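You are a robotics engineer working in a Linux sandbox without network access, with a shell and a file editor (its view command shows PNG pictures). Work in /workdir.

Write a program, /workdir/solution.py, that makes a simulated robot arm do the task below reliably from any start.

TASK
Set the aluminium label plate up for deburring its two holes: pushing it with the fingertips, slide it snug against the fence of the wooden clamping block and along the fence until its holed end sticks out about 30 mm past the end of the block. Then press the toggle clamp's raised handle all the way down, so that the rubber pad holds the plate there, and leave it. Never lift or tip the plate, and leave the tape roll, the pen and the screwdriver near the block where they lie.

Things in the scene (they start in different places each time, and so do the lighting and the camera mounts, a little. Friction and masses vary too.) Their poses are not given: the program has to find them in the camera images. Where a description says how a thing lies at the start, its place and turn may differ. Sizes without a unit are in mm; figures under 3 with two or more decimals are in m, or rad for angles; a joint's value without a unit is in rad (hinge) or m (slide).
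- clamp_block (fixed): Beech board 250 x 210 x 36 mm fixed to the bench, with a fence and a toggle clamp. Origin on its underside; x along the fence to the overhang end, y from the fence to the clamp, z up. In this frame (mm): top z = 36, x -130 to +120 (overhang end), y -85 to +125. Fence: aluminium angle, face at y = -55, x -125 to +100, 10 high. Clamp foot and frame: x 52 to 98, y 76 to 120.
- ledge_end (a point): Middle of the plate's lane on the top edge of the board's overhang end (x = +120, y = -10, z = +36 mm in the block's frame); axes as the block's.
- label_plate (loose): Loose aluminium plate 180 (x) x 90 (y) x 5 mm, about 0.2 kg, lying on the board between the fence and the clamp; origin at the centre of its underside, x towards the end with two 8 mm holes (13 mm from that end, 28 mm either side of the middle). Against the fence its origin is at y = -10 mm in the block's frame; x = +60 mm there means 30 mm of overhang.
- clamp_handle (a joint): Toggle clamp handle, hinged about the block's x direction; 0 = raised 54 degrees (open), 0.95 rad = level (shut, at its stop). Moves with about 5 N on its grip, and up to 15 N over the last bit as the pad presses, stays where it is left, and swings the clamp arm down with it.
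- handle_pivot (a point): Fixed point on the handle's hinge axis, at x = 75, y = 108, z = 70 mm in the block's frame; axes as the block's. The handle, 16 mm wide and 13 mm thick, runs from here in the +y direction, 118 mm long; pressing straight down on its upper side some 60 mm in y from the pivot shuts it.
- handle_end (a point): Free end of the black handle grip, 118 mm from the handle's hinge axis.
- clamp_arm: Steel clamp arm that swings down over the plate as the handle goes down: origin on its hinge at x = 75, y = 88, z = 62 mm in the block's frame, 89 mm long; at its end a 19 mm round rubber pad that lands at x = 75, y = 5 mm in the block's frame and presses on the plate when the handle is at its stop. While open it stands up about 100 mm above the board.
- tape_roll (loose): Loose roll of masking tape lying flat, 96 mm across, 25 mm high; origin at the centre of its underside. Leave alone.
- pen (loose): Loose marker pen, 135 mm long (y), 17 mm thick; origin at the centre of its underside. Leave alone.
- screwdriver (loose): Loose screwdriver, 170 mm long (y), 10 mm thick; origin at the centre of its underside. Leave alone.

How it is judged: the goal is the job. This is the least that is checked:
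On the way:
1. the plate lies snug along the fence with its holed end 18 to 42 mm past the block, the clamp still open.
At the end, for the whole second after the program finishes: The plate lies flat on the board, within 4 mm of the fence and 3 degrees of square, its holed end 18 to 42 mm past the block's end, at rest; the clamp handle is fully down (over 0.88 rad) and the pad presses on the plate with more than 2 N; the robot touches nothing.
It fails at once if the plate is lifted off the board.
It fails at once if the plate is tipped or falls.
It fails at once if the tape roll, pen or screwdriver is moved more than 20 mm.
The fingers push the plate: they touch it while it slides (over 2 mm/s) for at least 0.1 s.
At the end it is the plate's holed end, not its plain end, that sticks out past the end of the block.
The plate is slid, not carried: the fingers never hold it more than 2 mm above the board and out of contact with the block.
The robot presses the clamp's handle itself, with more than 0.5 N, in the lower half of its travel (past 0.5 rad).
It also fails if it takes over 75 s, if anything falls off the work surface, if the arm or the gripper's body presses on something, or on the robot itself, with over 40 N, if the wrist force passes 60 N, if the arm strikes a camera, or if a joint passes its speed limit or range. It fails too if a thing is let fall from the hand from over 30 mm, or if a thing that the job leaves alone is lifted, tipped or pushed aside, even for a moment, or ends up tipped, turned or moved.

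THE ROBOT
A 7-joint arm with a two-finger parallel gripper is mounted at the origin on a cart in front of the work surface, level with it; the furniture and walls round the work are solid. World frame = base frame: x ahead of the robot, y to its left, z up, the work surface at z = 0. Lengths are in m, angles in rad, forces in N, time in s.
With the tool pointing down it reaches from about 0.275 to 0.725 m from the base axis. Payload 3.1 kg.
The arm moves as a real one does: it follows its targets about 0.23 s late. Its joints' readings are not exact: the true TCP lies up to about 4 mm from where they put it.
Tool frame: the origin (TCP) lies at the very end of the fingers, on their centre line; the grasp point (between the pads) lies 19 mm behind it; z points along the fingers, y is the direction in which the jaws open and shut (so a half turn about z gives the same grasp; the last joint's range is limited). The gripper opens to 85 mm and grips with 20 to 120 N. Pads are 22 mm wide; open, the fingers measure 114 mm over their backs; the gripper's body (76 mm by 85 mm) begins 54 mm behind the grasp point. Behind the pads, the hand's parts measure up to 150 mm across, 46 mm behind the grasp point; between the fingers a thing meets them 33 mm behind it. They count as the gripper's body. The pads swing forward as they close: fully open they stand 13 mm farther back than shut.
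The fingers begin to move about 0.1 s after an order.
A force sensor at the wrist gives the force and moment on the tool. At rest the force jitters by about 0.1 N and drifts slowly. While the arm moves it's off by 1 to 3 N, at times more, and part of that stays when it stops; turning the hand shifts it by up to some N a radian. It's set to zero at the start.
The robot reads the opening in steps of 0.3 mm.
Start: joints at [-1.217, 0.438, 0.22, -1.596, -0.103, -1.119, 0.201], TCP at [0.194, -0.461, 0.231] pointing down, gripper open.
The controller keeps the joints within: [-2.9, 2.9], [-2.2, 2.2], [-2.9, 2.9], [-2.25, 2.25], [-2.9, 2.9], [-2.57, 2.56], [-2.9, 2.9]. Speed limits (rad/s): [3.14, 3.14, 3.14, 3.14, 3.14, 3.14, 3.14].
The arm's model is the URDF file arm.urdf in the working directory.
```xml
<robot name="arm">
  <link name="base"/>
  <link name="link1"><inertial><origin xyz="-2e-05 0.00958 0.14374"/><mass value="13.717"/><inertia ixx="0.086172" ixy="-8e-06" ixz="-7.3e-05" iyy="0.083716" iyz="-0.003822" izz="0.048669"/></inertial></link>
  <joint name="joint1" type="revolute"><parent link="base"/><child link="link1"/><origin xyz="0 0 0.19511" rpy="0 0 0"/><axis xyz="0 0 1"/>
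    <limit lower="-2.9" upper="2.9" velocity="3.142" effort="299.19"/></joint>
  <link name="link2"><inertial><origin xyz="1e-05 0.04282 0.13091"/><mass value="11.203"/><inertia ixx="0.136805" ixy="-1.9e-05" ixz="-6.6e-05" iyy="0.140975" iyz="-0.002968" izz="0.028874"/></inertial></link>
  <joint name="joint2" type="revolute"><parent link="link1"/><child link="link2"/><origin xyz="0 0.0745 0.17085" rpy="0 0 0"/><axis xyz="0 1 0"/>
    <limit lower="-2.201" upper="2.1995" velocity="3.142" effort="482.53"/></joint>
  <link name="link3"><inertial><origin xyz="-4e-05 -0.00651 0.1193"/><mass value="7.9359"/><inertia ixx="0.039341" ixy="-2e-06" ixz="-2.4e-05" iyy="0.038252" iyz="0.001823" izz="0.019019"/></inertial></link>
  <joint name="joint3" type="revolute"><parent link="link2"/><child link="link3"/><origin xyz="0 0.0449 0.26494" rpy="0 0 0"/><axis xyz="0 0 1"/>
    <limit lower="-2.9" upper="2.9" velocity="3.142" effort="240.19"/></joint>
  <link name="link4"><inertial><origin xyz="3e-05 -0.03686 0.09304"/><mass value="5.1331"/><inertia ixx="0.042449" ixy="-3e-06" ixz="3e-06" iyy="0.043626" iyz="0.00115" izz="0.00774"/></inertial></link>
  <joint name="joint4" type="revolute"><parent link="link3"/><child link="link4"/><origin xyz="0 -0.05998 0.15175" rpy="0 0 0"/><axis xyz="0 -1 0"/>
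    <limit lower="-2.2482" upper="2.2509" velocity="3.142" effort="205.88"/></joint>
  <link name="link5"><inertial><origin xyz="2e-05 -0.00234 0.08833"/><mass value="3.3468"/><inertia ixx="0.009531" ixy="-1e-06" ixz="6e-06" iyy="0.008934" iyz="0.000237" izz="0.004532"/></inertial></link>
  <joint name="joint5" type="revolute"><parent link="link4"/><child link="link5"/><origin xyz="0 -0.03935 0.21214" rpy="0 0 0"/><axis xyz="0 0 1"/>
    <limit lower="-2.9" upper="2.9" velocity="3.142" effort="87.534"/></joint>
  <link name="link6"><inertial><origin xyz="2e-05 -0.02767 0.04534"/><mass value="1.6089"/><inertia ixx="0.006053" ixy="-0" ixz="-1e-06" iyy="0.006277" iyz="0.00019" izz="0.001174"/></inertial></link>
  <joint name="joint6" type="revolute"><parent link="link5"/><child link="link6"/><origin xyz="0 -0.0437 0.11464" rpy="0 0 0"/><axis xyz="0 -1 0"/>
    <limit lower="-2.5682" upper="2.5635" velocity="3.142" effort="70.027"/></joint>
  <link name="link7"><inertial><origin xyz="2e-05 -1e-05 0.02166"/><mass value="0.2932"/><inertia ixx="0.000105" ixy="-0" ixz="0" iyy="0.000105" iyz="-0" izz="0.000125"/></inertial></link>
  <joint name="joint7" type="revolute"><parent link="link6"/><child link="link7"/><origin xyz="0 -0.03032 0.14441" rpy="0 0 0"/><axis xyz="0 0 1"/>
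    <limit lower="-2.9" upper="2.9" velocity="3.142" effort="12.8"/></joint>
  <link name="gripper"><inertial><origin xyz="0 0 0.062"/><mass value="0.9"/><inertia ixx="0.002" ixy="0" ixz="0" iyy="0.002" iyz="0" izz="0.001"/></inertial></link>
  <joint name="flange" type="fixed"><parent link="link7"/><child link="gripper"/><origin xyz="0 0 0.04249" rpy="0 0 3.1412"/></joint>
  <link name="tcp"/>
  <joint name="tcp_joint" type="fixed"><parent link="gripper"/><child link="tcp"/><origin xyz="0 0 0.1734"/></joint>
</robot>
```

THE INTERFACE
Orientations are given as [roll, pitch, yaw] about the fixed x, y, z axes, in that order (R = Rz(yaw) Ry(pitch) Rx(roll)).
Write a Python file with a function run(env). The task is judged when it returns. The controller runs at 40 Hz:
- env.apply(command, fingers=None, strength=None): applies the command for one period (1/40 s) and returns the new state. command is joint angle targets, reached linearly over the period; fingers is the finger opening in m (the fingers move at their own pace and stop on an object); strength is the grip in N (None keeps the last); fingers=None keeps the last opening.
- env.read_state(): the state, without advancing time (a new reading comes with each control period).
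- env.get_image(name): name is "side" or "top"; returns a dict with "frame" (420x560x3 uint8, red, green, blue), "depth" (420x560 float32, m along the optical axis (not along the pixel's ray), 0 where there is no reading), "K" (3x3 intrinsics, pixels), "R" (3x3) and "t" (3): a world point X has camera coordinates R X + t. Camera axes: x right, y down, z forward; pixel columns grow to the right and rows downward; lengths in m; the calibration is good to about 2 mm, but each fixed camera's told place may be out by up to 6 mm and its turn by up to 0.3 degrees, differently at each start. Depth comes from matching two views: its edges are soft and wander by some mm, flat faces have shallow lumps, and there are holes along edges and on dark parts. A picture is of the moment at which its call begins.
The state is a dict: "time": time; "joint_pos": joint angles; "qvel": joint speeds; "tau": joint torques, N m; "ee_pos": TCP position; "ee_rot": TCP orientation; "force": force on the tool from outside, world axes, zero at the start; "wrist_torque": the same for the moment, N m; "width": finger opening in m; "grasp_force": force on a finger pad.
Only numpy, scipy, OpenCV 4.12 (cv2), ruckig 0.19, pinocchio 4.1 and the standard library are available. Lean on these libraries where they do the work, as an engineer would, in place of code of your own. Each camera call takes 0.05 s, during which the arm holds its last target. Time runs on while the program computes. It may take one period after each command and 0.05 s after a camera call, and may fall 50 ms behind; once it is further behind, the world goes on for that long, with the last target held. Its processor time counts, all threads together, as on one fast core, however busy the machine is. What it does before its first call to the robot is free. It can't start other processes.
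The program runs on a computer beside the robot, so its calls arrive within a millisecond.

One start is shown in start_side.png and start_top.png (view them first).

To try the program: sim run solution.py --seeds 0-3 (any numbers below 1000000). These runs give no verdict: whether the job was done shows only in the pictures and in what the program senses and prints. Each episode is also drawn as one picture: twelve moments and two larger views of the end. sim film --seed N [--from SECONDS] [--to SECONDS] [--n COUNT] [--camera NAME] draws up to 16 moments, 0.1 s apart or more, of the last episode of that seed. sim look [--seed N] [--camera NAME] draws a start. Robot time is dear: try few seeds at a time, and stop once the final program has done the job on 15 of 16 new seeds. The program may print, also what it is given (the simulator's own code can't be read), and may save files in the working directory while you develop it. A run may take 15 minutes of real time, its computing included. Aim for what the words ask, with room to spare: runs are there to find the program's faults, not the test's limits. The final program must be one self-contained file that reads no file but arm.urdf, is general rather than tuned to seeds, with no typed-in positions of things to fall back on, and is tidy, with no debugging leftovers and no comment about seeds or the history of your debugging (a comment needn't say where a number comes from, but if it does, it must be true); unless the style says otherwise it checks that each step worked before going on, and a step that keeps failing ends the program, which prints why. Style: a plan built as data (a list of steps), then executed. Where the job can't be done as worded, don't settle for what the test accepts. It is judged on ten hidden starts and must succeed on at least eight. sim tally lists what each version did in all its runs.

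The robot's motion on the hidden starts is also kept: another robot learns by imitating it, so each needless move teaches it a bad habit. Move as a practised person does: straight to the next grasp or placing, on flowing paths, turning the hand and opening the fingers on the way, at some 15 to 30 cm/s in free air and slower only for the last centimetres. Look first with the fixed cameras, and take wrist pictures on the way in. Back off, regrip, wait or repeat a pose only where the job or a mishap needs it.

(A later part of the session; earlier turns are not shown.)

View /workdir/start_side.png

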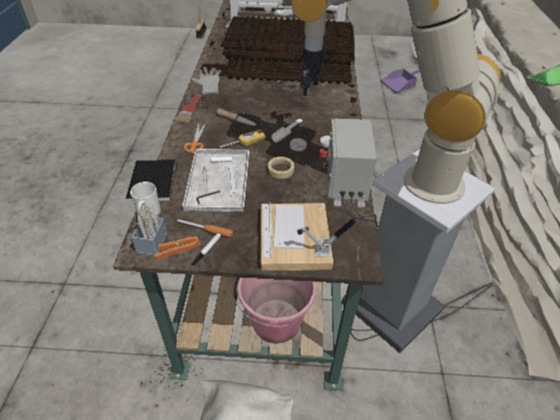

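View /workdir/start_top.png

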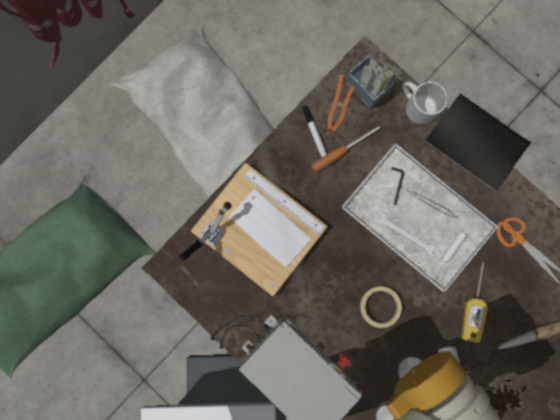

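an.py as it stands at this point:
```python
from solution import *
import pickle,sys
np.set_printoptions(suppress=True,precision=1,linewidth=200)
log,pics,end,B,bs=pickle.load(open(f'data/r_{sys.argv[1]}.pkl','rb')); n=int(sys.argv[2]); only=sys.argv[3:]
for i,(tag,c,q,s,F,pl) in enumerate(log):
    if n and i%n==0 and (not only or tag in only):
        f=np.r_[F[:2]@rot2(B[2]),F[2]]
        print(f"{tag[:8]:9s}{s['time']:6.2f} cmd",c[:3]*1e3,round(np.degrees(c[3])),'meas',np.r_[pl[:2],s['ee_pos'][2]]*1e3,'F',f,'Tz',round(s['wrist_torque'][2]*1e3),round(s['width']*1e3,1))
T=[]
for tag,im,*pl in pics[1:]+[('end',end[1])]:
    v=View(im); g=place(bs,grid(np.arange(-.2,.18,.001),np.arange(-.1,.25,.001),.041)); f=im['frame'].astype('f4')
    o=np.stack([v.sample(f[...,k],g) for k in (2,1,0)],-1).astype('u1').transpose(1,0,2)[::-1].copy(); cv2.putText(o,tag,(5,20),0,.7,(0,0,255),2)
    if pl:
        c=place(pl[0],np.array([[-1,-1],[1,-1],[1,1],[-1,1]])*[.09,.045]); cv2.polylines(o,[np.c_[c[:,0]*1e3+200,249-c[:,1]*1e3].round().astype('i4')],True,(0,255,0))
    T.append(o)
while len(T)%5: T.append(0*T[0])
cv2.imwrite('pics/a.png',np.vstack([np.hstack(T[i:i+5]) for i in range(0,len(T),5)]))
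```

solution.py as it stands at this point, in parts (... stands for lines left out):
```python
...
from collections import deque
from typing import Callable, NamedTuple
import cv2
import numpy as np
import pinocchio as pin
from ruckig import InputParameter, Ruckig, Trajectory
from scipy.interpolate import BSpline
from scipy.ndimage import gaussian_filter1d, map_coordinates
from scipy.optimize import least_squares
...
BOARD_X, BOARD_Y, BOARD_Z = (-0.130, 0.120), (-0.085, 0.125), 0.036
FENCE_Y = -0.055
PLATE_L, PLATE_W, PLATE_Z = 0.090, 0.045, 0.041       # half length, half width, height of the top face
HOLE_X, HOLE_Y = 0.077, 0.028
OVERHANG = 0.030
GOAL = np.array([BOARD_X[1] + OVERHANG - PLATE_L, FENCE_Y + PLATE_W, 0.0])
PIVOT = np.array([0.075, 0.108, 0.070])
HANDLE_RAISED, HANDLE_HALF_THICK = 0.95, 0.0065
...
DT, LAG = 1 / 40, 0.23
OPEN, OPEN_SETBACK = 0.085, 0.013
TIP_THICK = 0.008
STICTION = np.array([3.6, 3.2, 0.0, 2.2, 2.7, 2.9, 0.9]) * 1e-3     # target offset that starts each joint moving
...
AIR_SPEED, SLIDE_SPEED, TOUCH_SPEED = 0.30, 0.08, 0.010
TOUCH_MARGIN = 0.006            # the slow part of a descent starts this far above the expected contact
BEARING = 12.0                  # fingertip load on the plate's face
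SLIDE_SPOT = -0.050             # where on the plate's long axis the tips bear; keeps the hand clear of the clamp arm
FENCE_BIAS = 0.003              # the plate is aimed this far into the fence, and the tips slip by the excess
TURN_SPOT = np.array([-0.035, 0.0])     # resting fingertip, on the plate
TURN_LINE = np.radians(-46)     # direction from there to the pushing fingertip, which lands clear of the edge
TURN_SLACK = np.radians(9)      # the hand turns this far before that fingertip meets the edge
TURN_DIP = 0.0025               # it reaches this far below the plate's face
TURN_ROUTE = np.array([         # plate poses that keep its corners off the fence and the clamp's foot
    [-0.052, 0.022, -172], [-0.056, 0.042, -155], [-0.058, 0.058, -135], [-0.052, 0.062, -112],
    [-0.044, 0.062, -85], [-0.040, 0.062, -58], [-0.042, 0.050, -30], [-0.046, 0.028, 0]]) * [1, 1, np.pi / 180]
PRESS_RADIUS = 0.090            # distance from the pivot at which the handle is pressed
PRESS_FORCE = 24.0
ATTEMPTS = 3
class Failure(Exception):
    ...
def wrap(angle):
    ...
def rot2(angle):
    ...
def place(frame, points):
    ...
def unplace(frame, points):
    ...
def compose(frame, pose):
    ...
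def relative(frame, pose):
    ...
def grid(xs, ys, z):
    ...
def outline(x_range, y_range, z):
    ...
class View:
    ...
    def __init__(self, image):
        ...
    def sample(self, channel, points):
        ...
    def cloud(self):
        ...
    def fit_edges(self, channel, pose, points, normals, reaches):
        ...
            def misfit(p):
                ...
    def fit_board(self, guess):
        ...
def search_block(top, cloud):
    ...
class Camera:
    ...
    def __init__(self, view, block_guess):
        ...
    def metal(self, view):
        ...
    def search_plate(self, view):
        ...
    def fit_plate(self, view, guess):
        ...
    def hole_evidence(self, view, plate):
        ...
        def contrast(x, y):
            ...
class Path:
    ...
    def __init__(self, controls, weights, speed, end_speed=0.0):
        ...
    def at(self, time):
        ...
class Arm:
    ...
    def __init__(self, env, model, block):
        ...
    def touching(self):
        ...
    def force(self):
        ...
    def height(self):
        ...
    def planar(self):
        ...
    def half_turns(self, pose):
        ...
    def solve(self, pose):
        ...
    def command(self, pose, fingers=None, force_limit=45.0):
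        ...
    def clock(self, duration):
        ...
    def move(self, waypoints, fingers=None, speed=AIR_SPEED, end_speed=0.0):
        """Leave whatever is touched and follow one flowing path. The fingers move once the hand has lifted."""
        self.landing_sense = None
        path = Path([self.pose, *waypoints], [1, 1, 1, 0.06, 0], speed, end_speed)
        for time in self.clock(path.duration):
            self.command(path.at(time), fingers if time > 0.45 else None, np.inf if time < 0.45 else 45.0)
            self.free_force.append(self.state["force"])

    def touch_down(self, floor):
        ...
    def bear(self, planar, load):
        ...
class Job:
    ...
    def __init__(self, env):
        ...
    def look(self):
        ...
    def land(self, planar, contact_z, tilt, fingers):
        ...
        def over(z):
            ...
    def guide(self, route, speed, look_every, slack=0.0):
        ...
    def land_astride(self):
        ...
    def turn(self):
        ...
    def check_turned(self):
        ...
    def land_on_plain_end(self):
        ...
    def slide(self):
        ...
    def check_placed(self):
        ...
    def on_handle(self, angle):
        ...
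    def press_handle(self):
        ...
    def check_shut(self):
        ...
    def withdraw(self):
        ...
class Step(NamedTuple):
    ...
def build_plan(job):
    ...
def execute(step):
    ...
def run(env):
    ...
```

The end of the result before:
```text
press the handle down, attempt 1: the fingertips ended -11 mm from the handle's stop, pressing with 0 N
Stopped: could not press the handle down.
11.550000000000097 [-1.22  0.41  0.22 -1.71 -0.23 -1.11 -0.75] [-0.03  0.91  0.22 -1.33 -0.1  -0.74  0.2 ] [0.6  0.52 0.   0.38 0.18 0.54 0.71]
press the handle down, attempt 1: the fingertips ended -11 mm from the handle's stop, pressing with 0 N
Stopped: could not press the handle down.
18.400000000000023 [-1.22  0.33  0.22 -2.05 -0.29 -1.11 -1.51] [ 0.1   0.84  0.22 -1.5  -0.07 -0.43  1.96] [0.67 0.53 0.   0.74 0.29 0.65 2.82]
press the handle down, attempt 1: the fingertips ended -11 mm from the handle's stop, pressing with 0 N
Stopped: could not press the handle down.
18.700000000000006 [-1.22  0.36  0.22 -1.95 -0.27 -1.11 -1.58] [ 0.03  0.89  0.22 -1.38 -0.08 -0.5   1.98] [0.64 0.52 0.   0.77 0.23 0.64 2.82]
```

```bash
cd /workdir; sed -i 's/\[1, 1, 1, 0.06, 0\]/[1, 1, 1, 0.14, 0]/' solution.py; cat solution.py dbg_tail.py > dbg.py; sim run dbg.py --seeds 0 --film; python an.py 5e1d94 4 | awk 'NR>18'
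```

View /workdir/pics/a.png

```text
seed 0: ran (13.35 s)
  peaks (forces smoothed over 0.04 s; joint_speed as a share of its limit): {'wrist_N': 33.09, 'joint_speed': 0.2}
  printed:
      look slide t=4.28 True [-7.5  3.5  3. ] vs guess [3.  1.1 1.5]
      look slide t=4.90 True [24.8 -9.6 -0.2] vs guess [-0.5  1.  -0.8]
      look check_placed t=5.70 True [59.1 -9.7  0.1] vs guess [ 1.2 -0.   0.2]
      look check_placed t=11.90 True [59.3 -9.9  0.2] vs guess [ 0.2 -0.2  0.1]
    Done: the plate is clamped in place.
      land_on_plain_end: 3.6s Fz -2..9 Fxy<3;  slide: 1.9s Fz 5..22 Fxy<12;  press_handle: 4.8s Fz -17..25 Fxy<11;  withdraw: 1.4s Fz -30..29 Fxy<12;
      5e1d94 (np.float64(-1.9), np.float64(0.2))
seed 0 drawn, picture: /workdir/pics/film_10_0.png
1 run
land_on_   1.93 cmd [-89.9   4.3 151.7] -5 meas [-138.5   -0.2  186.5] F [ 0.7 -1.1  0.7] Tz 44 0.0
land_on_   2.02 cmd [-74.7   5.8 128.1] -1 meas [-115.9    1.8  173.2] F [ 0.4 -0.2 -0.6] Tz 52 0.0
land_on_   2.12 cmd [-66.6   6.6 102.2] 1 meas [-95.8   3.6 155.5] F [-1.3  1.   0.6] Tz 55 0.0
land_on_   2.23 cmd [-63.9   6.9  79.5] 2 meas [-80.5   5.2 133.5] F [-1.  -0.4 -0.1] Tz 69 0.0
land_on_   2.33 cmd [-63.3   6.9  63. ] 2 meas [-69.4   4.2 111.1] F [ 1.7 -0.4  0.2] Tz 65 0.0
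land_on_   2.42 cmd [-63.2   6.9  53.1] 2 meas [-64.7   5.   89.5] F [-0.4  0.1 -2.1] Tz 61 0.0
land_on_   2.52 cmd [-63.2   6.9  48.6] 2 meas [-63.    5.9  72.5] F [-1.4  0.1  0.2] Tz 71 0.0
land_on_   2.62 cmd [-63.2   6.9  47.1] 2 meas [-62.4   6.1  61. ] F [ 0.4 -0.6  0.2] Tz 68 0.0
land_on_   2.73 cmd [-63.2   6.9  46.2] 2 meas [-62.6   6.3  54.1] F [ 0.5  0.3 -0.7] Tz 64 0.0
land_on_   2.83 cmd [-63.2   6.9  45.2] 2 meas [-62.4   6.4  50.5] F [-0.4  0.2  0.9] Tz 68 0.0
land_on_   2.92 cmd [-63.2   6.9  44.2] 2 meas [-62.4   6.4  48.3] F [ 0.1 -0.4  0.4] Tz 65 0.0
land_on_   3.02 cmd [-63.2   6.9  43.2] 2 meas [-62.5   6.6  46.5] F [-0.2 -0.   0.4] Tz 67 0.0
land_on_   3.12 cmd [-63.2   6.9  42.2] 2 meas [-62.6   6.8  45.1] F [ 0.1  0.2 -0.4] Tz 66 0.0
land_on_   3.23 cmd [-63.2   6.9  41.2] 2 meas [-62.7   6.9  43.8] F [-0.3 -0.3  0.1] Tz 68 0.0
land_on_   3.33 cmd [-63.2   6.9  40.2] 2 meas [-62.7   7.   42.6] F [ 0.1 -0.3 -0.1] Tz 68 0.0
land_on_   3.42 cmd [-63.2   6.9  39.2] 2 meas [-62.7   7.1  41.5] F [-0.2  0.3  0.1] Tz 73 0.0
land_on_   3.52 cmd [-63.2   6.9  38.2] 2 meas [-62.7   7.1  40.5] F [ 0.3  0.1 -0.2] Tz 70 0.0
land_on_   3.62 cmd [-63.2   6.9  37.2] 2 meas [-62.7   7.1  39.4] F [-0.2 -0.  -0.4] Tz 65 0.0
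slide      3.73 cmd [-63.2   6.9  38.3] 2 meas [-62.6   6.8  39.1] F [-0.7  3.3 14.3] Tz 85 0.0
slide      3.83 cmd [-63.    6.6  38.3] 2 meas [-62.6   6.7  39. ] F [-0.4  3.2 15.5] Tz 89 0.0
slide      3.92 cmd [-62.5   5.4  38.4] 2 meas [-62.6   6.7  39. ] F [-0.5  3.4 15.8] Tz 87 0.0
slide      4.03 cmd [-61.5   2.6  38.4] 1 meas [-62.6   6.7  39. ] F [-0.7  4.3 17.5] Tz 90 0.0
slide      4.12 cmd [-59.9  -1.6  38.5] 1 meas [-62.2   5.3  39. ] F [-1.5  2.  14.1] Tz 126 0.0
slide      4.22 cmd [-57.1  -7.   38.5] 1 meas [-60.8   2.9  39.1] F [-1.2  1.5 12.2] Tz 121 0.0
slide      4.38 cmd [-48.2 -12.8  38.5] 0 meas [-58.   -3.2  39. ] F [-1.8  2.7 12.6] Tz 136 -0.0
slide      4.47 cmd [-40.9 -12.8  38.5] 0 meas [-55.   -7.5  39. ] F [ 0.1  2.5 12.8] Tz 125 -0.0
slide      4.58 cmd [-33.5 -12.7  38.5] -1 meas [-50.4 -10.3  39. ] F [-2.9  4.7 16.6] Tz -18 -0.0
slide      4.67 cmd [-26.1 -12.6  38.6] -1 meas [-44.1 -10.7  38.9] F [-5.7  6.4 20.9] Tz 26 -0.0
slide      4.78 cmd [-18.4 -12.6  38.7] -1 meas [-36.7 -10.7  38.9] F [-6.   7.  20.4] Tz 57 -0.0
slide      4.88 cmd [-10.9 -12.6  38.8] -1 meas [-29.2 -10.7  38.9] F [-5.3  6.7 19.4] Tz 67 -0.0
slide      5.03 cmd [ -1.1 -12.7  38.9] -1 meas [-17.8 -10.7  38.9] F [-4.   6.3 17.7] Tz 104 -0.0
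slide      5.12 cmd [  3.5 -13.1  38.9] -1 meas [-11.3 -10.7  38.9] F [-5.9  7.2 17.2] Tz 111 -0.0
slide      5.22 cmd [  6.3 -13.5  39. ] -1 meas [ -4.5 -10.7  38.9] F [-4.1  6.  18.1] Tz 103 -0.0
slide      5.33 cmd [  7.6 -13.8  39.1] -1 meas [  0.2 -10.8  38.9] F [-4.8  8.  18.4] Tz 105 -0.0
slide      5.42 cmd [  7.8 -14.   39.2] -1 meas [  3.3 -10.8  38.9] F [-5.1  8.9 19.4] Tz 84 -0.0
slide      5.53 cmd [  7.9 -14.1  39.3] -1 meas [  5.  -10.8  38.8] F [-5.4  9.2 19.8] Tz 80 -0.0
slide      5.62 cmd [  7.9 -14.2  39.3] -1 meas [  5.7 -10.8  38.8] F [-5.4 10.  19.3] Tz 68 -0.0
press_ha   5.78 cmd [  7.9 -14.2  39.4] -1 meas [  5.9 -10.8  38.8] F [-5.3 10.2 18.5] Tz 75 -0.0
press_ha   5.88 cmd [  7.9 -14.2  40.3] -1 meas [  6.  -10.8  38.9] F [-2.6  5.2  9.1] Tz 58 -0.0
press_ha   5.97 cmd [  7.9 -14.2  44.5] -1 meas [  6.  -10.8  38.9] F [-0.   0.1 -0. ] Tz 59 -0.0
press_ha   6.08 cmd [  7.9 -14.   54.6] -1 meas [  5.9 -10.8  38.9] F [ 2.2 -2.5 -3.3] Tz 64 -0.0
press_ha   6.17 cmd [  7.9 -13.2  71.3] -1 meas [  5.6 -10.5  39.5] F [  3.5  -8.4 -15.9] Tz 62 -0.0
press_ha   6.28 cmd [  8.  -10.9  94.3] -1 meas [ 4.8 -9.9 48.9] F [-0.4  0.  -0.6] Tz 64 0.0
press_ha   6.38 cmd [  8.5  -5.4 121.5] -1 meas [  6.2 -11.5  68.2] F [ 1.3 -0.9  0.2] Tz 59 0.0
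press_ha   6.47 cmd [ 10.1   6.1 148.9] 0 meas [  7.2 -10.3  91. ] F [0.2 0.1 0.6] Tz 64 0.0
press_ha   6.58 cmd [ 15.6  26.8 169.3] 0 meas [  7.7  -4.9 115.9] F [-0.9 -0.4  0.5] Tz 66 0.0
press_ha   6.67 cmd [ 28.5  52.6 176.5] 0 meas [ 12.1   3.5 142.6] F [ 1.9 -1.5  1.8] Tz 67 0.0
press_ha   6.78 cmd [ 46.3  75.8 175.1] 0 meas [ 19.2  20.8 162.5] F [-1.1  0.8  0.1] Tz 63 0.0
press_ha   6.88 cmd [ 61.7  96.3 169.2] 0 meas [ 31.4  43.5 172. ] F [0.3 0.9 1.2] Tz 67 0.0
press_ha   6.97 cmd [ 70.7 113.4 162. ] 0 meas [ 44.7  67.1 173.6] F [ 0.7  0.5 -0.3] Tz 63 0.0
press_ha   7.08 cmd [ 74.2 125.7 156. ] 0 meas [ 57.9  88.1 169.9] F [ 0.6  0.1 -0.3] Tz 64 0.0
press_ha   7.17 cmd [ 74.9 132.4 152.6] 0 meas [ 66.9 106.1 164.2] F [-0.   1.1 -0.6] Tz 59 0.0
press_ha   7.28 cmd [ 75.  134.8 151.4] 0 meas [ 71.7 119.5 158.9] F [-0.6 -0.6 -1.6] Tz 63 0.0
press_ha   7.38 cmd [ 75.  135.  151.3] 0 meas [ 73.3 127.8 154.9] F [ 0.2 -0.3 -0. ] Tz 67 0.0
press_ha   7.47 cmd [ 75.  135.1 151.2] 0 meas [ 74.1 131.7 153. ] F [-0.2 -0.   0.1] Tz 57 0.0
press_ha   7.58 cmd [ 75.  135.9 150.9] 0 meas [ 74.5 133.2 152.2] F [ 0.1 -0.4  0. ] Tz 65 0.0
press_ha   7.67 cmd [ 75.  138.  149.9] 0 meas [ 74.6 134.2 151.6] F [-0.4 -0.4  0.2] Tz 63 0.0
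press_ha   7.78 cmd [ 75.  141.6 148.2] 0 meas [ 74.6 135.3 151. ] F [-0.1 -0.5  0.3] Tz 62 0.0
press_ha   7.88 cmd [ 75.  146.6 145.4] 0 meas [ 74.7 137.6 149.9] F [ 0.2 -0.4  0.8] Tz 66 0.0
press_ha   7.97 cmd [ 75.  152.6 141.4] 0 meas [ 74.8 141.2 148.1] F [-0.8 -0.6  0.2] Tz 69 0.0
press_ha   8.07 cmd [ 75.  158.8 136.5] 0 meas [ 74.9 146.1 145.4] F [ 0.1 -0.   0.2] Tz 63 0.0
press_ha   8.18 cmd [ 75.  164.7 131. ] 0 meas [ 74.9 150.8 142.2] F [-1.4 -1.5  4.7] Tz 77 -0.0
press_ha   8.28 cmd [ 75. 170. 125.] 0 meas [ 74.9 157.1 137.4] F [-1.1 -1.9  4.5] Tz 71 -0.0
press_ha   8.38 cmd [ 75.  174.8 118.6] 0 meas [ 74.9 162.7 132.6] F [-2.6 -3.2  3.2] Tz 80 -0.0
press_ha   8.47 cmd [ 75.  179.  111.8] 0 meas [ 75.  167.4 128.2] F [-3.7 -4.2  2. ] Tz 76 -0.0
press_ha   8.57 cmd [ 75.  182.5 104.6] 0 meas [ 75.4 172.  122.6] F [-3.6 -3.3  2.5] Tz 80 -0.0
press_ha   8.68 cmd [ 75.  185.4  97.3] 0 meas [ 75.3 177.3 114.6] F [-3.1 -0.8  4.1] Tz 80 -0.0
press_ha   8.78 cmd [ 75.  187.3  90.7] 0 meas [ 75.3 181.5 106.6] F [-1.1 -0.2  4.7] Tz 75 0.0
press_ha   8.88 cmd [ 75.  188.5  85.6] 0 meas [ 75.3 184.7  99. ] F [-2.6  1.2  3.6] Tz 70 0.0
press_ha   8.97 cmd [ 75.  189.1  82.1] 0 meas [ 75.2 186.8  92.5] F [-2.5  0.9  5. ] Tz 68 0.0
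press_ha   9.07 cmd [ 75.  189.4  80.2] 0 meas [ 75.1 188.2  87.2] F [-2.2  1.3  4.4] Tz 69 0.0
press_ha   9.18 cmd [ 75.  189.5  79.3] 0 meas [ 75.1 188.9  83.6] F [-1.7  1.6  4. ] Tz 65 0.0
press_ha   9.28 cmd [ 75.  189.6  78.8] 0 meas [ 75.1 189.3  81.4] F [-1.7  1.7  4.3] Tz 66 0.0
press_ha   9.38 cmd [ 75.  189.6  78.3] 0 meas [ 75.1 189.5  80.1] F [-1.7  1.8  4. ] Tz 66 0.0
press_ha   9.47 cmd [ 75.  189.6  77.8] 0 meas [ 75.1 189.6  79.3] F [-2.   1.8  4. ] Tz 74 0.0
press_ha   9.57 cmd [ 75.  189.6  77.3] 0 meas [ 75.1 189.6  78.6] F [-2.   2.   3.8] Tz 71 0.0
press_ha   9.68 cmd [ 75.  189.6  76.8] 0 meas [ 75.1 189.7  78. ] F [-2.2  2.   4.2] Tz 70 0.0
press_ha   9.78 cmd [ 75.  189.6  76.3] 0 meas [ 75.1 189.7  77.5] F [-2.1  2.   3.9] Tz 68 0.0
press_ha   9.88 cmd [ 75.  189.6  75.8] 0 meas [ 75.2 189.7  77. ] F [-2.   2.1  4. ] Tz 71 0.0
press_ha   9.97 cmd [ 75.  189.6  75.3] 0 meas [ 75.2 189.7  76.4] F [-2.2  2.4  4. ] Tz 68 0.0
press_ha  10.07 cmd [ 75.  189.6  74.8] 0 meas [ 75.2 189.8  75.9] F [-1.9  2.9  5.5] Tz 62 0.0
press_ha  10.18 cmd [ 75.  189.6  74.3] 0 meas [ 75.2 189.7  75.7] F [-2.5  4.1 10.1] Tz 56 0.0
press_ha  10.28 cmd [ 75.  189.6  73.8] 0 meas [ 75.2 189.7  75.5] F [-3.5  5.1 14.4] Tz 57 0.0
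press_ha  10.38 cmd [ 75.  189.6  73.3] 0 meas [ 75.2 189.7  75.3] F [-4.   6.3 18.9] Tz 55 0.0
press_ha  10.47 cmd [ 75.  189.6  72.8] 0 meas [ 75.3 189.7  75.1] F [-4.7  7.7 23.6] Tz 48 0.0
withdraw  10.57 cmd [ 75.  189.6  72.8] 0 meas [ 75.3 189.7  75. ] F [-5.5  8.9 28.3] Tz 41 0.0
withdraw  10.68 cmd [ 75.  189.6  73.9] 0 meas [ 75.3 189.7  74.8] F [-0.5  1.   3.8] Tz 37 0.0
withdraw  10.78 cmd [ 75.  189.6  77.4] 0 meas [ 75.3 189.7  74.8] F [-0.   0.2  0.2] Tz 33 0.0
withdraw  10.88 cmd [ 75.  189.6  84. ] 0 meas [ 75.3 189.7  74.8] F [ 0.  -0.   0.1] Tz 36 0.0
withdraw  10.97 cmd [ 75.  189.6  93.3] 0 meas [ 75.1 189.8  75.2] F [  6.8  -5.1 -15.3] Tz 57 0.0
withdraw  11.07 cmd [ 75.  189.6 103.7] 0 meas [ 71.8 190.   78.5] F [ -0.5  -6.8 -20.6] Tz 73 0.0
withdraw  11.18 cmd [ 75.  189.6 114. ] 0 meas [ 72.7 190.5  88.2] F [-0.2  1.7 -0.1] Tz 68 0.0
withdraw  11.28 cmd [ 75.  189.6 122.8] 0 meas [ 74.4 189.2 100.4] F [ 0.  -0.4  1.6] Tz 58 0.0
withdraw  11.38 cmd [ 75.  189.6 128.9] 0 meas [ 75.1 189.2 111.2] F [ 0.1 -0.9 -0.1] Tz 67 0.0
withdraw  11.47 cmd [ 75.  189.6 131.8] 0 meas [ 75.3 189.2 120. ] F [ 0.6  0.2 -1.6] Tz 63 0.0
withdraw  11.57 cmd [ 75.  189.6 132.7] 0 meas [ 75.3 189.2 126.2] F [0.3 0.3 1.1] Tz 60 0.0
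withdraw  11.68 cmd [ 75.  189.6 132.7] 0 meas [ 75.2 189.4 129.6] F [-0.2 -0.3  0.3] Tz 63 0.0
withdraw  11.78 cmd [ 75.  189.6 132.7] 0 meas [ 75.  189.6 131.1] F [ 0.  -0.2  0. ] Tz 63 0.0
withdraw  11.88 cmd [ 75.  189.6 132.7] 0 meas [ 74.8 189.7 131.8] F [-0.  -0.1 -0.4] Tz 69 0.0
```

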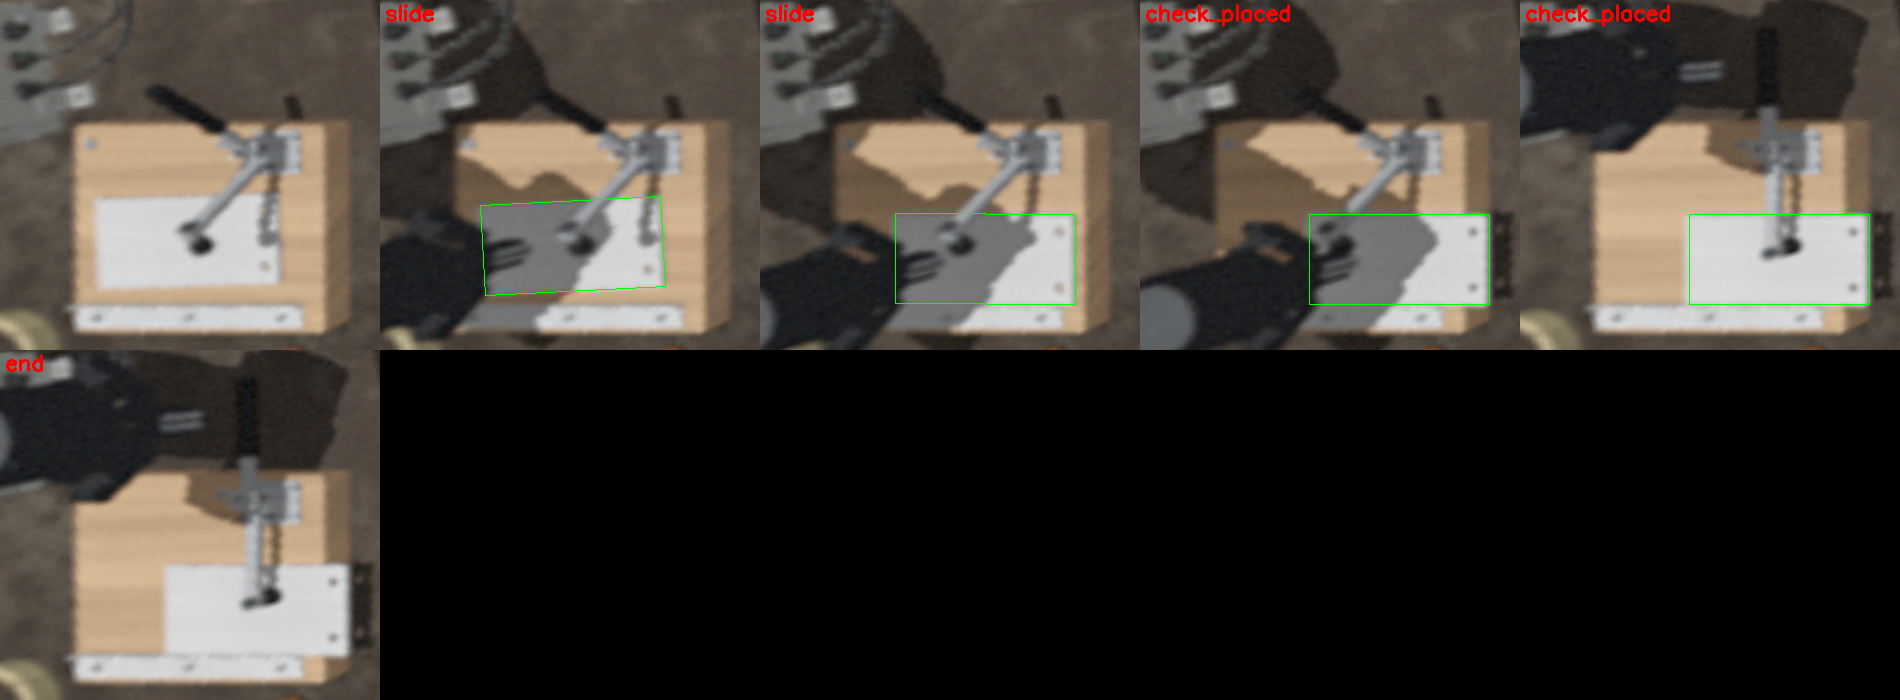

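```bash
cd /workdir; sim run dbg.py --seeds 2 --film; python an.py 3e194b 4 turn land_on_plain_end slide
```

View /workdir/pics/a.png

```text
seed 2: ran (20.55 s, 0.15 s of it while the program computed)
  peaks (forces smoothed over 0.04 s; joint_speed as a share of its limit): {'wrist_N': 33.17, 'joint_speed': 0.57}
  printed:
      look turn t=4.47 True [ -26.5   17.5 -175.4] vs guess [6.9 0.3 4.6]
      look turn t=5.05 True [ -48.1   32.7 -153.2] vs guess [ 0.1 -6.3  2. ]
      look turn t=5.67 True [ -53.9   50.5 -129.4] vs guess [-4.8 -5.2 -5.2]
      look turn t=6.28 True [-41.9  52.1 -95.4] vs guess [ 1.5 -7.3 -2.1]
      look turn t=6.88 True [-35.3  49.  -59.7] vs guess [ 1.3 -9.3 -1.4]
      look turn t=7.47 True [-37.4  35.6 -24. ] vs guess [ 1.2 -8.8  1.4]
      look check_turned t=8.32 True [-41.9  22.7   0.4] vs guess [ 0.9 -5.7  0.4]
      look slide t=10.93 True [-41.2  16.9   2.9] vs guess [-0.7  1.8  2.5]
      look slide t=11.53 True [-17.7  -9.7  -0.1] vs guess [-1.7  1.  -0.9]
      look slide t=12.12 True [ 30.3 -10.   -0. ] vs guess [-0.4  0.2  0.3]
      look check_placed t=12.80 True [ 57.9 -10.    0.2] vs guess [ 1.5 -0.   0.1]
      look check_placed t=19.05 True [56.6 -9.8 -0.1] vs guess [-1.3  0.2 -0.3]
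    Done: the plate is clamped in place.
      land_astride: 3.6s Fz -2..7 Fxy<3;  turn: 4.2s Fz 7..20 Fxy<6;  land_on_plain_end: 1.9s Fz -18..15 Fxy<4;  slide: 2.4s Fz 8..25 Fxy<13;  press_handle: 4.8s Fz -12..25 Fxy<10;  withdraw: 1.4s Fz -30..29 Fxy<12;
      3e194b (np.float64(-1.7), np.float64(-0.2))
seed 2 drawn, picture: /workdir/pics/film_11_2.png
1 run
turn       3.92 cmd [-26.1  47.8  23.9] -136 meas [-25.4  47.6  24.6] F [-2.1  3.6 16.3] Tz 38 85.0
turn       4.03 cmd [-26.6  48.   23.9] -134 meas [-25.4  47.3  24.6] F [-2.7  1.  13. ] Tz -81 85.0
turn       4.12 cmd [-28.4  48.7  23.9] -131 meas [-25.9  46.8  24.6] F [-2.9 -0.8 10.8] Tz -167 85.0
turn       4.22 cmd [-32.   49.9  23.9] -128 meas [-25.7  46.9  24.5] F [-2.3 -1.7 15.7] Tz -233 85.0
turn       4.33 cmd [-37.2  51.8  24. ] -125 meas [-26.   48.   24.4] F [-0.2 -3.5 14.7] Tz -205 85.0
turn       4.42 cmd [-43.8  54.6  24. ] -122 meas [-28.2  49.9  24.5] F [ 1.9 -1.   9.7] Tz -37 85.0
turn       4.58 cmd [-53.9  60.1  24. ] -116 meas [-35.9  53.2  24.5] F [ 2.9 -0.5  9.4] Tz -19 85.0
turn       4.67 cmd [-60.2  63.9  23.9] -113 meas [-41.4  55.8  24.6] F [ 2.8 -1.3  9.7] Tz -30 85.0
turn       4.78 cmd [-65.3  67.6  23.9] -109 meas [-48.2  59.4  24.6] F [ 3.4 -1.9  8.6] Tz -25 85.0
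turn       4.88 cmd [-69.4  71.1  23.9] -105 meas [-54.5  63.   24.6] F [ 2.8 -2.2  9. ] Tz -43 85.0
turn       4.97 cmd [-73.   74.1  23.8] -101 meas [-59.9  66.5  24.7] F [ 1.3 -1.8  7.4] Tz -71 85.0
turn       5.12 cmd [-77.6  77.6  23.8] -94 meas [-66.3  71.3  24.7] F [ 1.4 -2.8  9. ] Tz -111 85.0
turn       5.22 cmd [-80.2  80.2  23.7] -89 meas [-69.6  73.7  24.8] F [ 2.1 -2.3  9.1] Tz -144 85.0
turn       5.33 cmd [-82.6  82.   23.7] -85 meas [-72.8  76.2  24.8] F [ 2.4 -2.1 10.3] Tz -167 85.0
turn       5.42 cmd [-84.4  82.4  23.7] -80 meas [-75.6  78.6  24.8] F [ 1.8 -1.2 11.9] Tz -185 85.0
turn       5.53 cmd [-85.7  81.5  23.7] -74 meas [-78.1  80.3  24.9] F [ 0.8 -1.3 12.7] Tz -194 85.0
turn       5.62 cmd [-86.5  79.7  23.7] -69 meas [-79.5  80.4  24.9] F [ 1.7 -2.1 13.7] Tz -202 85.0
turn       5.78 cmd [-86.7  75.7  23.7] -60 meas [-81.9  80.   24.9] F [ 2.1 -1.2 19. ] Tz -218 85.0
turn       5.88 cmd [-86.3  73.3  23.8] -54 meas [-83.5  79.   25.1] F [ 0.9 -0.9 11.4] Tz -143 85.0
turn       5.97 cmd [-85.7  70.5  23.8] -47 meas [-83.7  76.5  25.1] F [ 1.   1.6 14.2] Tz -134 85.0
turn       6.08 cmd [-84.9  67.4  23.8] -40 meas [-83.3  73.8  25.1] F [ 0.2  1.5 17.4] Tz -135 85.0
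turn       6.17 cmd [-84.   64.   23.9] -34 meas [-82.8  71.   25.2] F [ 1.9  1.5 17.7] Tz -140 85.0
turn       6.28 cmd [-82.9  60.4  24. ] -28 meas [-82.1  68.   25.2] F [ 0.5 -0.  18.1] Tz -144 85.0
turn       6.42 cmd [-81.6  55.   24. ] -19 meas [-80.8  63.3  25.2] F [ 1.7  1.3 17.8] Tz -166 85.0
turn       6.53 cmd [-81.4  51.5  24.1] -12 meas [-80.   59.9  25.3] F [ 2.4  0.9 18.5] Tz -168 85.0
turn       6.62 cmd [-81.   47.4  24.2] -6 meas [-79.2  56.3  25.3] F [ 1.   1.8 18.7] Tz -173 85.0
turn       6.72 cmd [-80.2  42.6  24.3] 0 meas [-78.8  52.7  25.3] F [ 3.8  3.2 18. ] Tz -188 85.0
turn       6.83 cmd [-79.1  37.3  24.3] 6 meas [-78.5  48.8  25.3] F [ 3.6  2.8 18.9] Tz -179 85.0
turn       6.97 cmd [-77.   29.2  24.4] 14 meas [-77.5  42.2  25.3] F [ 1.   4.2 18.9] Tz -174 85.0
turn       7.08 cmd [-76.3  24.9  24.5] 20 meas [-76.6  37.8  25.2] F [ 2.1  4.5 18.8] Tz -187 85.0
turn       7.17 cmd [-75.5  20.3  24.6] 25 meas [-75.4  32.6  25.3] F [ 2.3  4.1 18. ] Tz -189 85.0
turn       7.28 cmd [-74.5  15.3  24.7] 31 meas [-74.4  27.8  25.3] F [ 1.2  3.3 18.3] Tz -197 85.0
turn       7.38 cmd [-73.2   9.9  24.7] 36 meas [-73.6  23.1  25.2] F [ 1.5  5.3 16.5] Tz -201 85.0
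turn       7.47 cmd [-71.4   4.4  24.8] 42 meas [-72.7  18.3  25.2] F [ 1.4  4.1 15.5] Tz -195 85.0
turn       7.62 cmd [-69.3  -1.6  24.8] 48 meas [-70.9  10.9  25.2] F [ 1.1  4.6 14.6] Tz -182 85.0
turn       7.72 cmd [-69.2  -3.2  24.8] 51 meas [-69.4   6.2  25.1] F [ 0.2  4.8 13.2] Tz -164 85.0
turn       7.83 cmd [-69.4  -3.9  24.9] 53 meas [-68.1   2.4  25.1] F [-0.1  4.8 15.3] Tz -183 85.0
turn       7.92 cmd [-69.8  -3.8  24.9] 54 meas [-67.5   0.1  25.1] F [ 1.   4.4 13.9] Tz -185 85.0
turn       8.03 cmd [-70.3  -3.4  24.9] 54 meas [-67.4  -1.1  25.2] F [ 1.7  3.3 11.1] Tz -150 85.0
turn       8.12 cmd [-70.7  -2.9  24.9] 54 meas [-67.7  -1.5  25.2] F [1.9 3.  9.8] Tz -115 85.0
turn       8.22 cmd [-70.9  -2.6  24.9] 54 meas [-67.9  -1.6  25.2] F [1.4 3.  8.8] Tz -111 85.0
turn       8.32 cmd [-71.   -2.4  24.8] 54 meas [-67.9  -1.7  25.2] F [1.7 3.  8.9] Tz -119 85.0
land_on_   8.47 cmd [-71.   -2.4  25.3] 54 meas [-68.   -1.7  25.1] F [ 2.6  2.2 15.2] Tz -136 85.0
land_on_   8.57 cmd [-71.   -2.4  28.4] 54 meas [-68.   -1.7  25.1] F [ 0.3 -0.1  1.3] Tz -157 85.0
land_on_   8.68 cmd [-71.1  -2.3  36.9] 54 meas [-68.   -1.6  25.2] F [-1.1 -0.8 -7.6] Tz -80 85.0
land_on_   8.78 cmd [-71.7  -1.6  51.4] 52 meas [-68.9  -1.1  26.9] F [ -2.3  -0.4 -13.1] Tz 21 85.0
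land_on_   8.88 cmd [-73.6   0.6  69.2] 47 meas [-71.1   1.1  35.3] F [-0.5  0.2 -0.4] Tz 27 85.0
land_on_   8.97 cmd [-77.1   4.8  82.4] 38 meas [-73.    1.4  49.5] F [-0.  -0.3  0.7] Tz 26 76.1
land_on_   9.07 cmd [-81.5  10.   87.3] 27 meas [-72.9   0.7  65.8] F [-0.3 -0.8  0.2] Tz 22 62.3
land_on_   9.18 cmd [-85.9  15.2  85.7] 16 meas [-74.1   2.1  78.4] F [ 1.9  0.3 -0.6] Tz 13 47.3
land_on_   9.28 cmd [-89.6  19.7  79.1] 6 meas [-80.2   8.5  84. ] F [-1.   0.8 -0.6] Tz 11 31.6
land_on_   9.38 cmd [-91.6  22.   64.9] 1 meas [-84.1  13.6  84. ] F [-0.4 -0.4  1.5] Tz 8 15.7
land_on_   9.47 cmd [-91.9  22.3  52. ] 0 meas [-87.   18.5  78.2] F [ 0.7  0.2 -1.9] Tz -3 0.9
land_on_   9.57 cmd [-91.9  22.3  45.2] 0 meas [-88.1  19.   70.7] F [ 0.3 -1.9 -0.7] Tz 1 0.0
land_on_   9.68 cmd [-91.9  22.3  42.6] 0 meas [-89.7  20.7  60.2] F [0.2 0.6 0.3] Tz 10 0.0
land_on_   9.78 cmd [-91.9  22.3  41.7] 0 meas [-90.2  21.5  52.8] F [-0.6  0.5 -0.1] Tz -1 0.0
land_on_   9.88 cmd [-91.9  22.3  40.7] 0 meas [-90.5  21.5  47.9] F [ 0.   1.1 -0. ] Tz 6 0.0
land_on_   9.97 cmd [-91.9  22.3  39.7] 0 meas [-91.1  21.7  44.6] F [ 0.2 -0.1  0.7] Tz -9 0.0
land_on_  10.07 cmd [-91.9  22.3  38.7] 0 meas [-91.5  21.9  42.4] F [ 0.1 -0.2  0.2] Tz 9 0.0
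land_on_  10.18 cmd [-91.9  22.3  37.7] 0 meas [-91.7  22.   40.8] F [ 0.1  0.1 -0.3] Tz -7 0.0
land_on_  10.28 cmd [-91.9  22.3  36.7] 0 meas [-91.8  22.1  39.4] F [ 0.  -0.   0.1] Tz 13 0.0
slide     10.38 cmd [-91.9  22.2  38.6] 0 meas [-91.8  21.7  39.3] F [-0.2  6.2 25.4] Tz 15 0.0
slide     10.47 cmd [-91.7  21.6  38.7] 0 meas [-91.8  21.7  39.3] F [-0.2  6.3 24.4] Tz 22 0.0
slide     10.57 cmd [-91.3  19.7  38.9] 0 meas [-91.8  21.7  39.3] F [-0.2  6.2 24.7] Tz 10 0.0
slide     10.68 cmd [-90.4  16.3  39. ] 0 meas [-91.7  21.5  39.3] F [ 0.4  4.7 16.2] Tz 24 0.0
slide     10.78 cmd [-89.   11.1  39. ] 0 meas [-91.7  19.5  39.3] F [-0.1  2.5  8.7] Tz 43 0.0
slide     10.88 cmd [-87.    4.6  39. ] 0 meas [-91.   16.5  39.3] F [-0.9  2.9  8.8] Tz 46 0.0
slide     11.03 cmd [-82.2  -6.   38.9] 0 meas [-88.9   9.   39.3] F [-0.9  2.5  9.3] Tz 47 -0.0
slide     11.12 cmd [-76.6 -11.6  38.9] -1 meas [-86.9   3.4  39.3] F [-1.2  3.3  9.9] Tz 54 -0.0
slide     11.22 cmd [-68.7 -13.2  38.9] -1 meas [-83.   -3.2  39.3] F [-2.   1.7 10.6] Tz 53 -0.0
slide     11.32 cmd [-60.6 -13.1  38.9] -2 meas [-78.4  -8.2  39.2] F [-2.8  6.1 15.8] Tz -79 -0.0
slide     11.43 cmd [-52.5 -13.1  38.9] -2 meas [-72.3 -11.1  39.2] F [-2.8  3.8 15.4] Tz -76 -0.0
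slide     11.53 cmd [-44.5 -13.   39. ] -2 meas [-65.3 -11.5  39.1] F [-5.6  5.9 17.7] Tz -29 -0.0
slide     11.68 cmd [-32.2 -13.3  39.1] -2 meas [-53.8 -11.5  39.1] F [-6.   6.8 17.4] Tz 3 -0.0
slide     11.78 cmd [-23.8 -13.7  39.1] -2 meas [-46.1 -11.5  39.1] F [-5.7  6.7 18.7] Tz 21 -0.0
slide     11.88 cmd [-15.4 -14.1  39.2] -2 meas [-37.4 -11.6  39.1] F [-5.9  7.4 19.3] Tz 13 -0.0
slide     11.97 cmd [ -7.3 -14.4  39.3] -2 meas [-29.2 -11.6  39.1] F [-5.9  9.1 20.8] Tz 12 -0.0
slide     12.07 cmd [ -0.1 -14.5  39.4] -2 meas [-21.  -11.7  39. ] F [-6.2 10.  20.6] Tz 2 -0.0
slide     12.22 cmd [  7.7 -14.6  39.5] -2 meas [ -9.4 -11.7  39. ] F [-6.1  9.  21.2] Tz -21 -0.0
slide     12.32 cmd [ 10.7 -14.7  39.6] -2 meas [ -3.5 -11.7  39. ] F [-6.8 10.5 20.7] Tz -20 -0.0
slide     12.43 cmd [ 12.2 -14.7  39.7] -2 meas [  2.  -11.7  39. ] F [-6.1 10.8 19.7] Tz -29 -0.0
slide     12.53 cmd [ 12.6 -14.7  39.8] -2 meas [  5.6 -11.7  39. ] F [-6.3  9.5 18.3] Tz -21 -0.0
slide     12.62 cmd [ 12.6 -14.7  39.9] -2 meas [  7.7 -11.7  39. ] F [-6.3  9.5 17.6] Tz -15 -0.0
slide     12.72 cmd [ 12.7 -14.7  40. ] -2 meas [  8.7 -11.7  39. ] F [-5.5  9.1 16.2] Tz -17 -0.0
```

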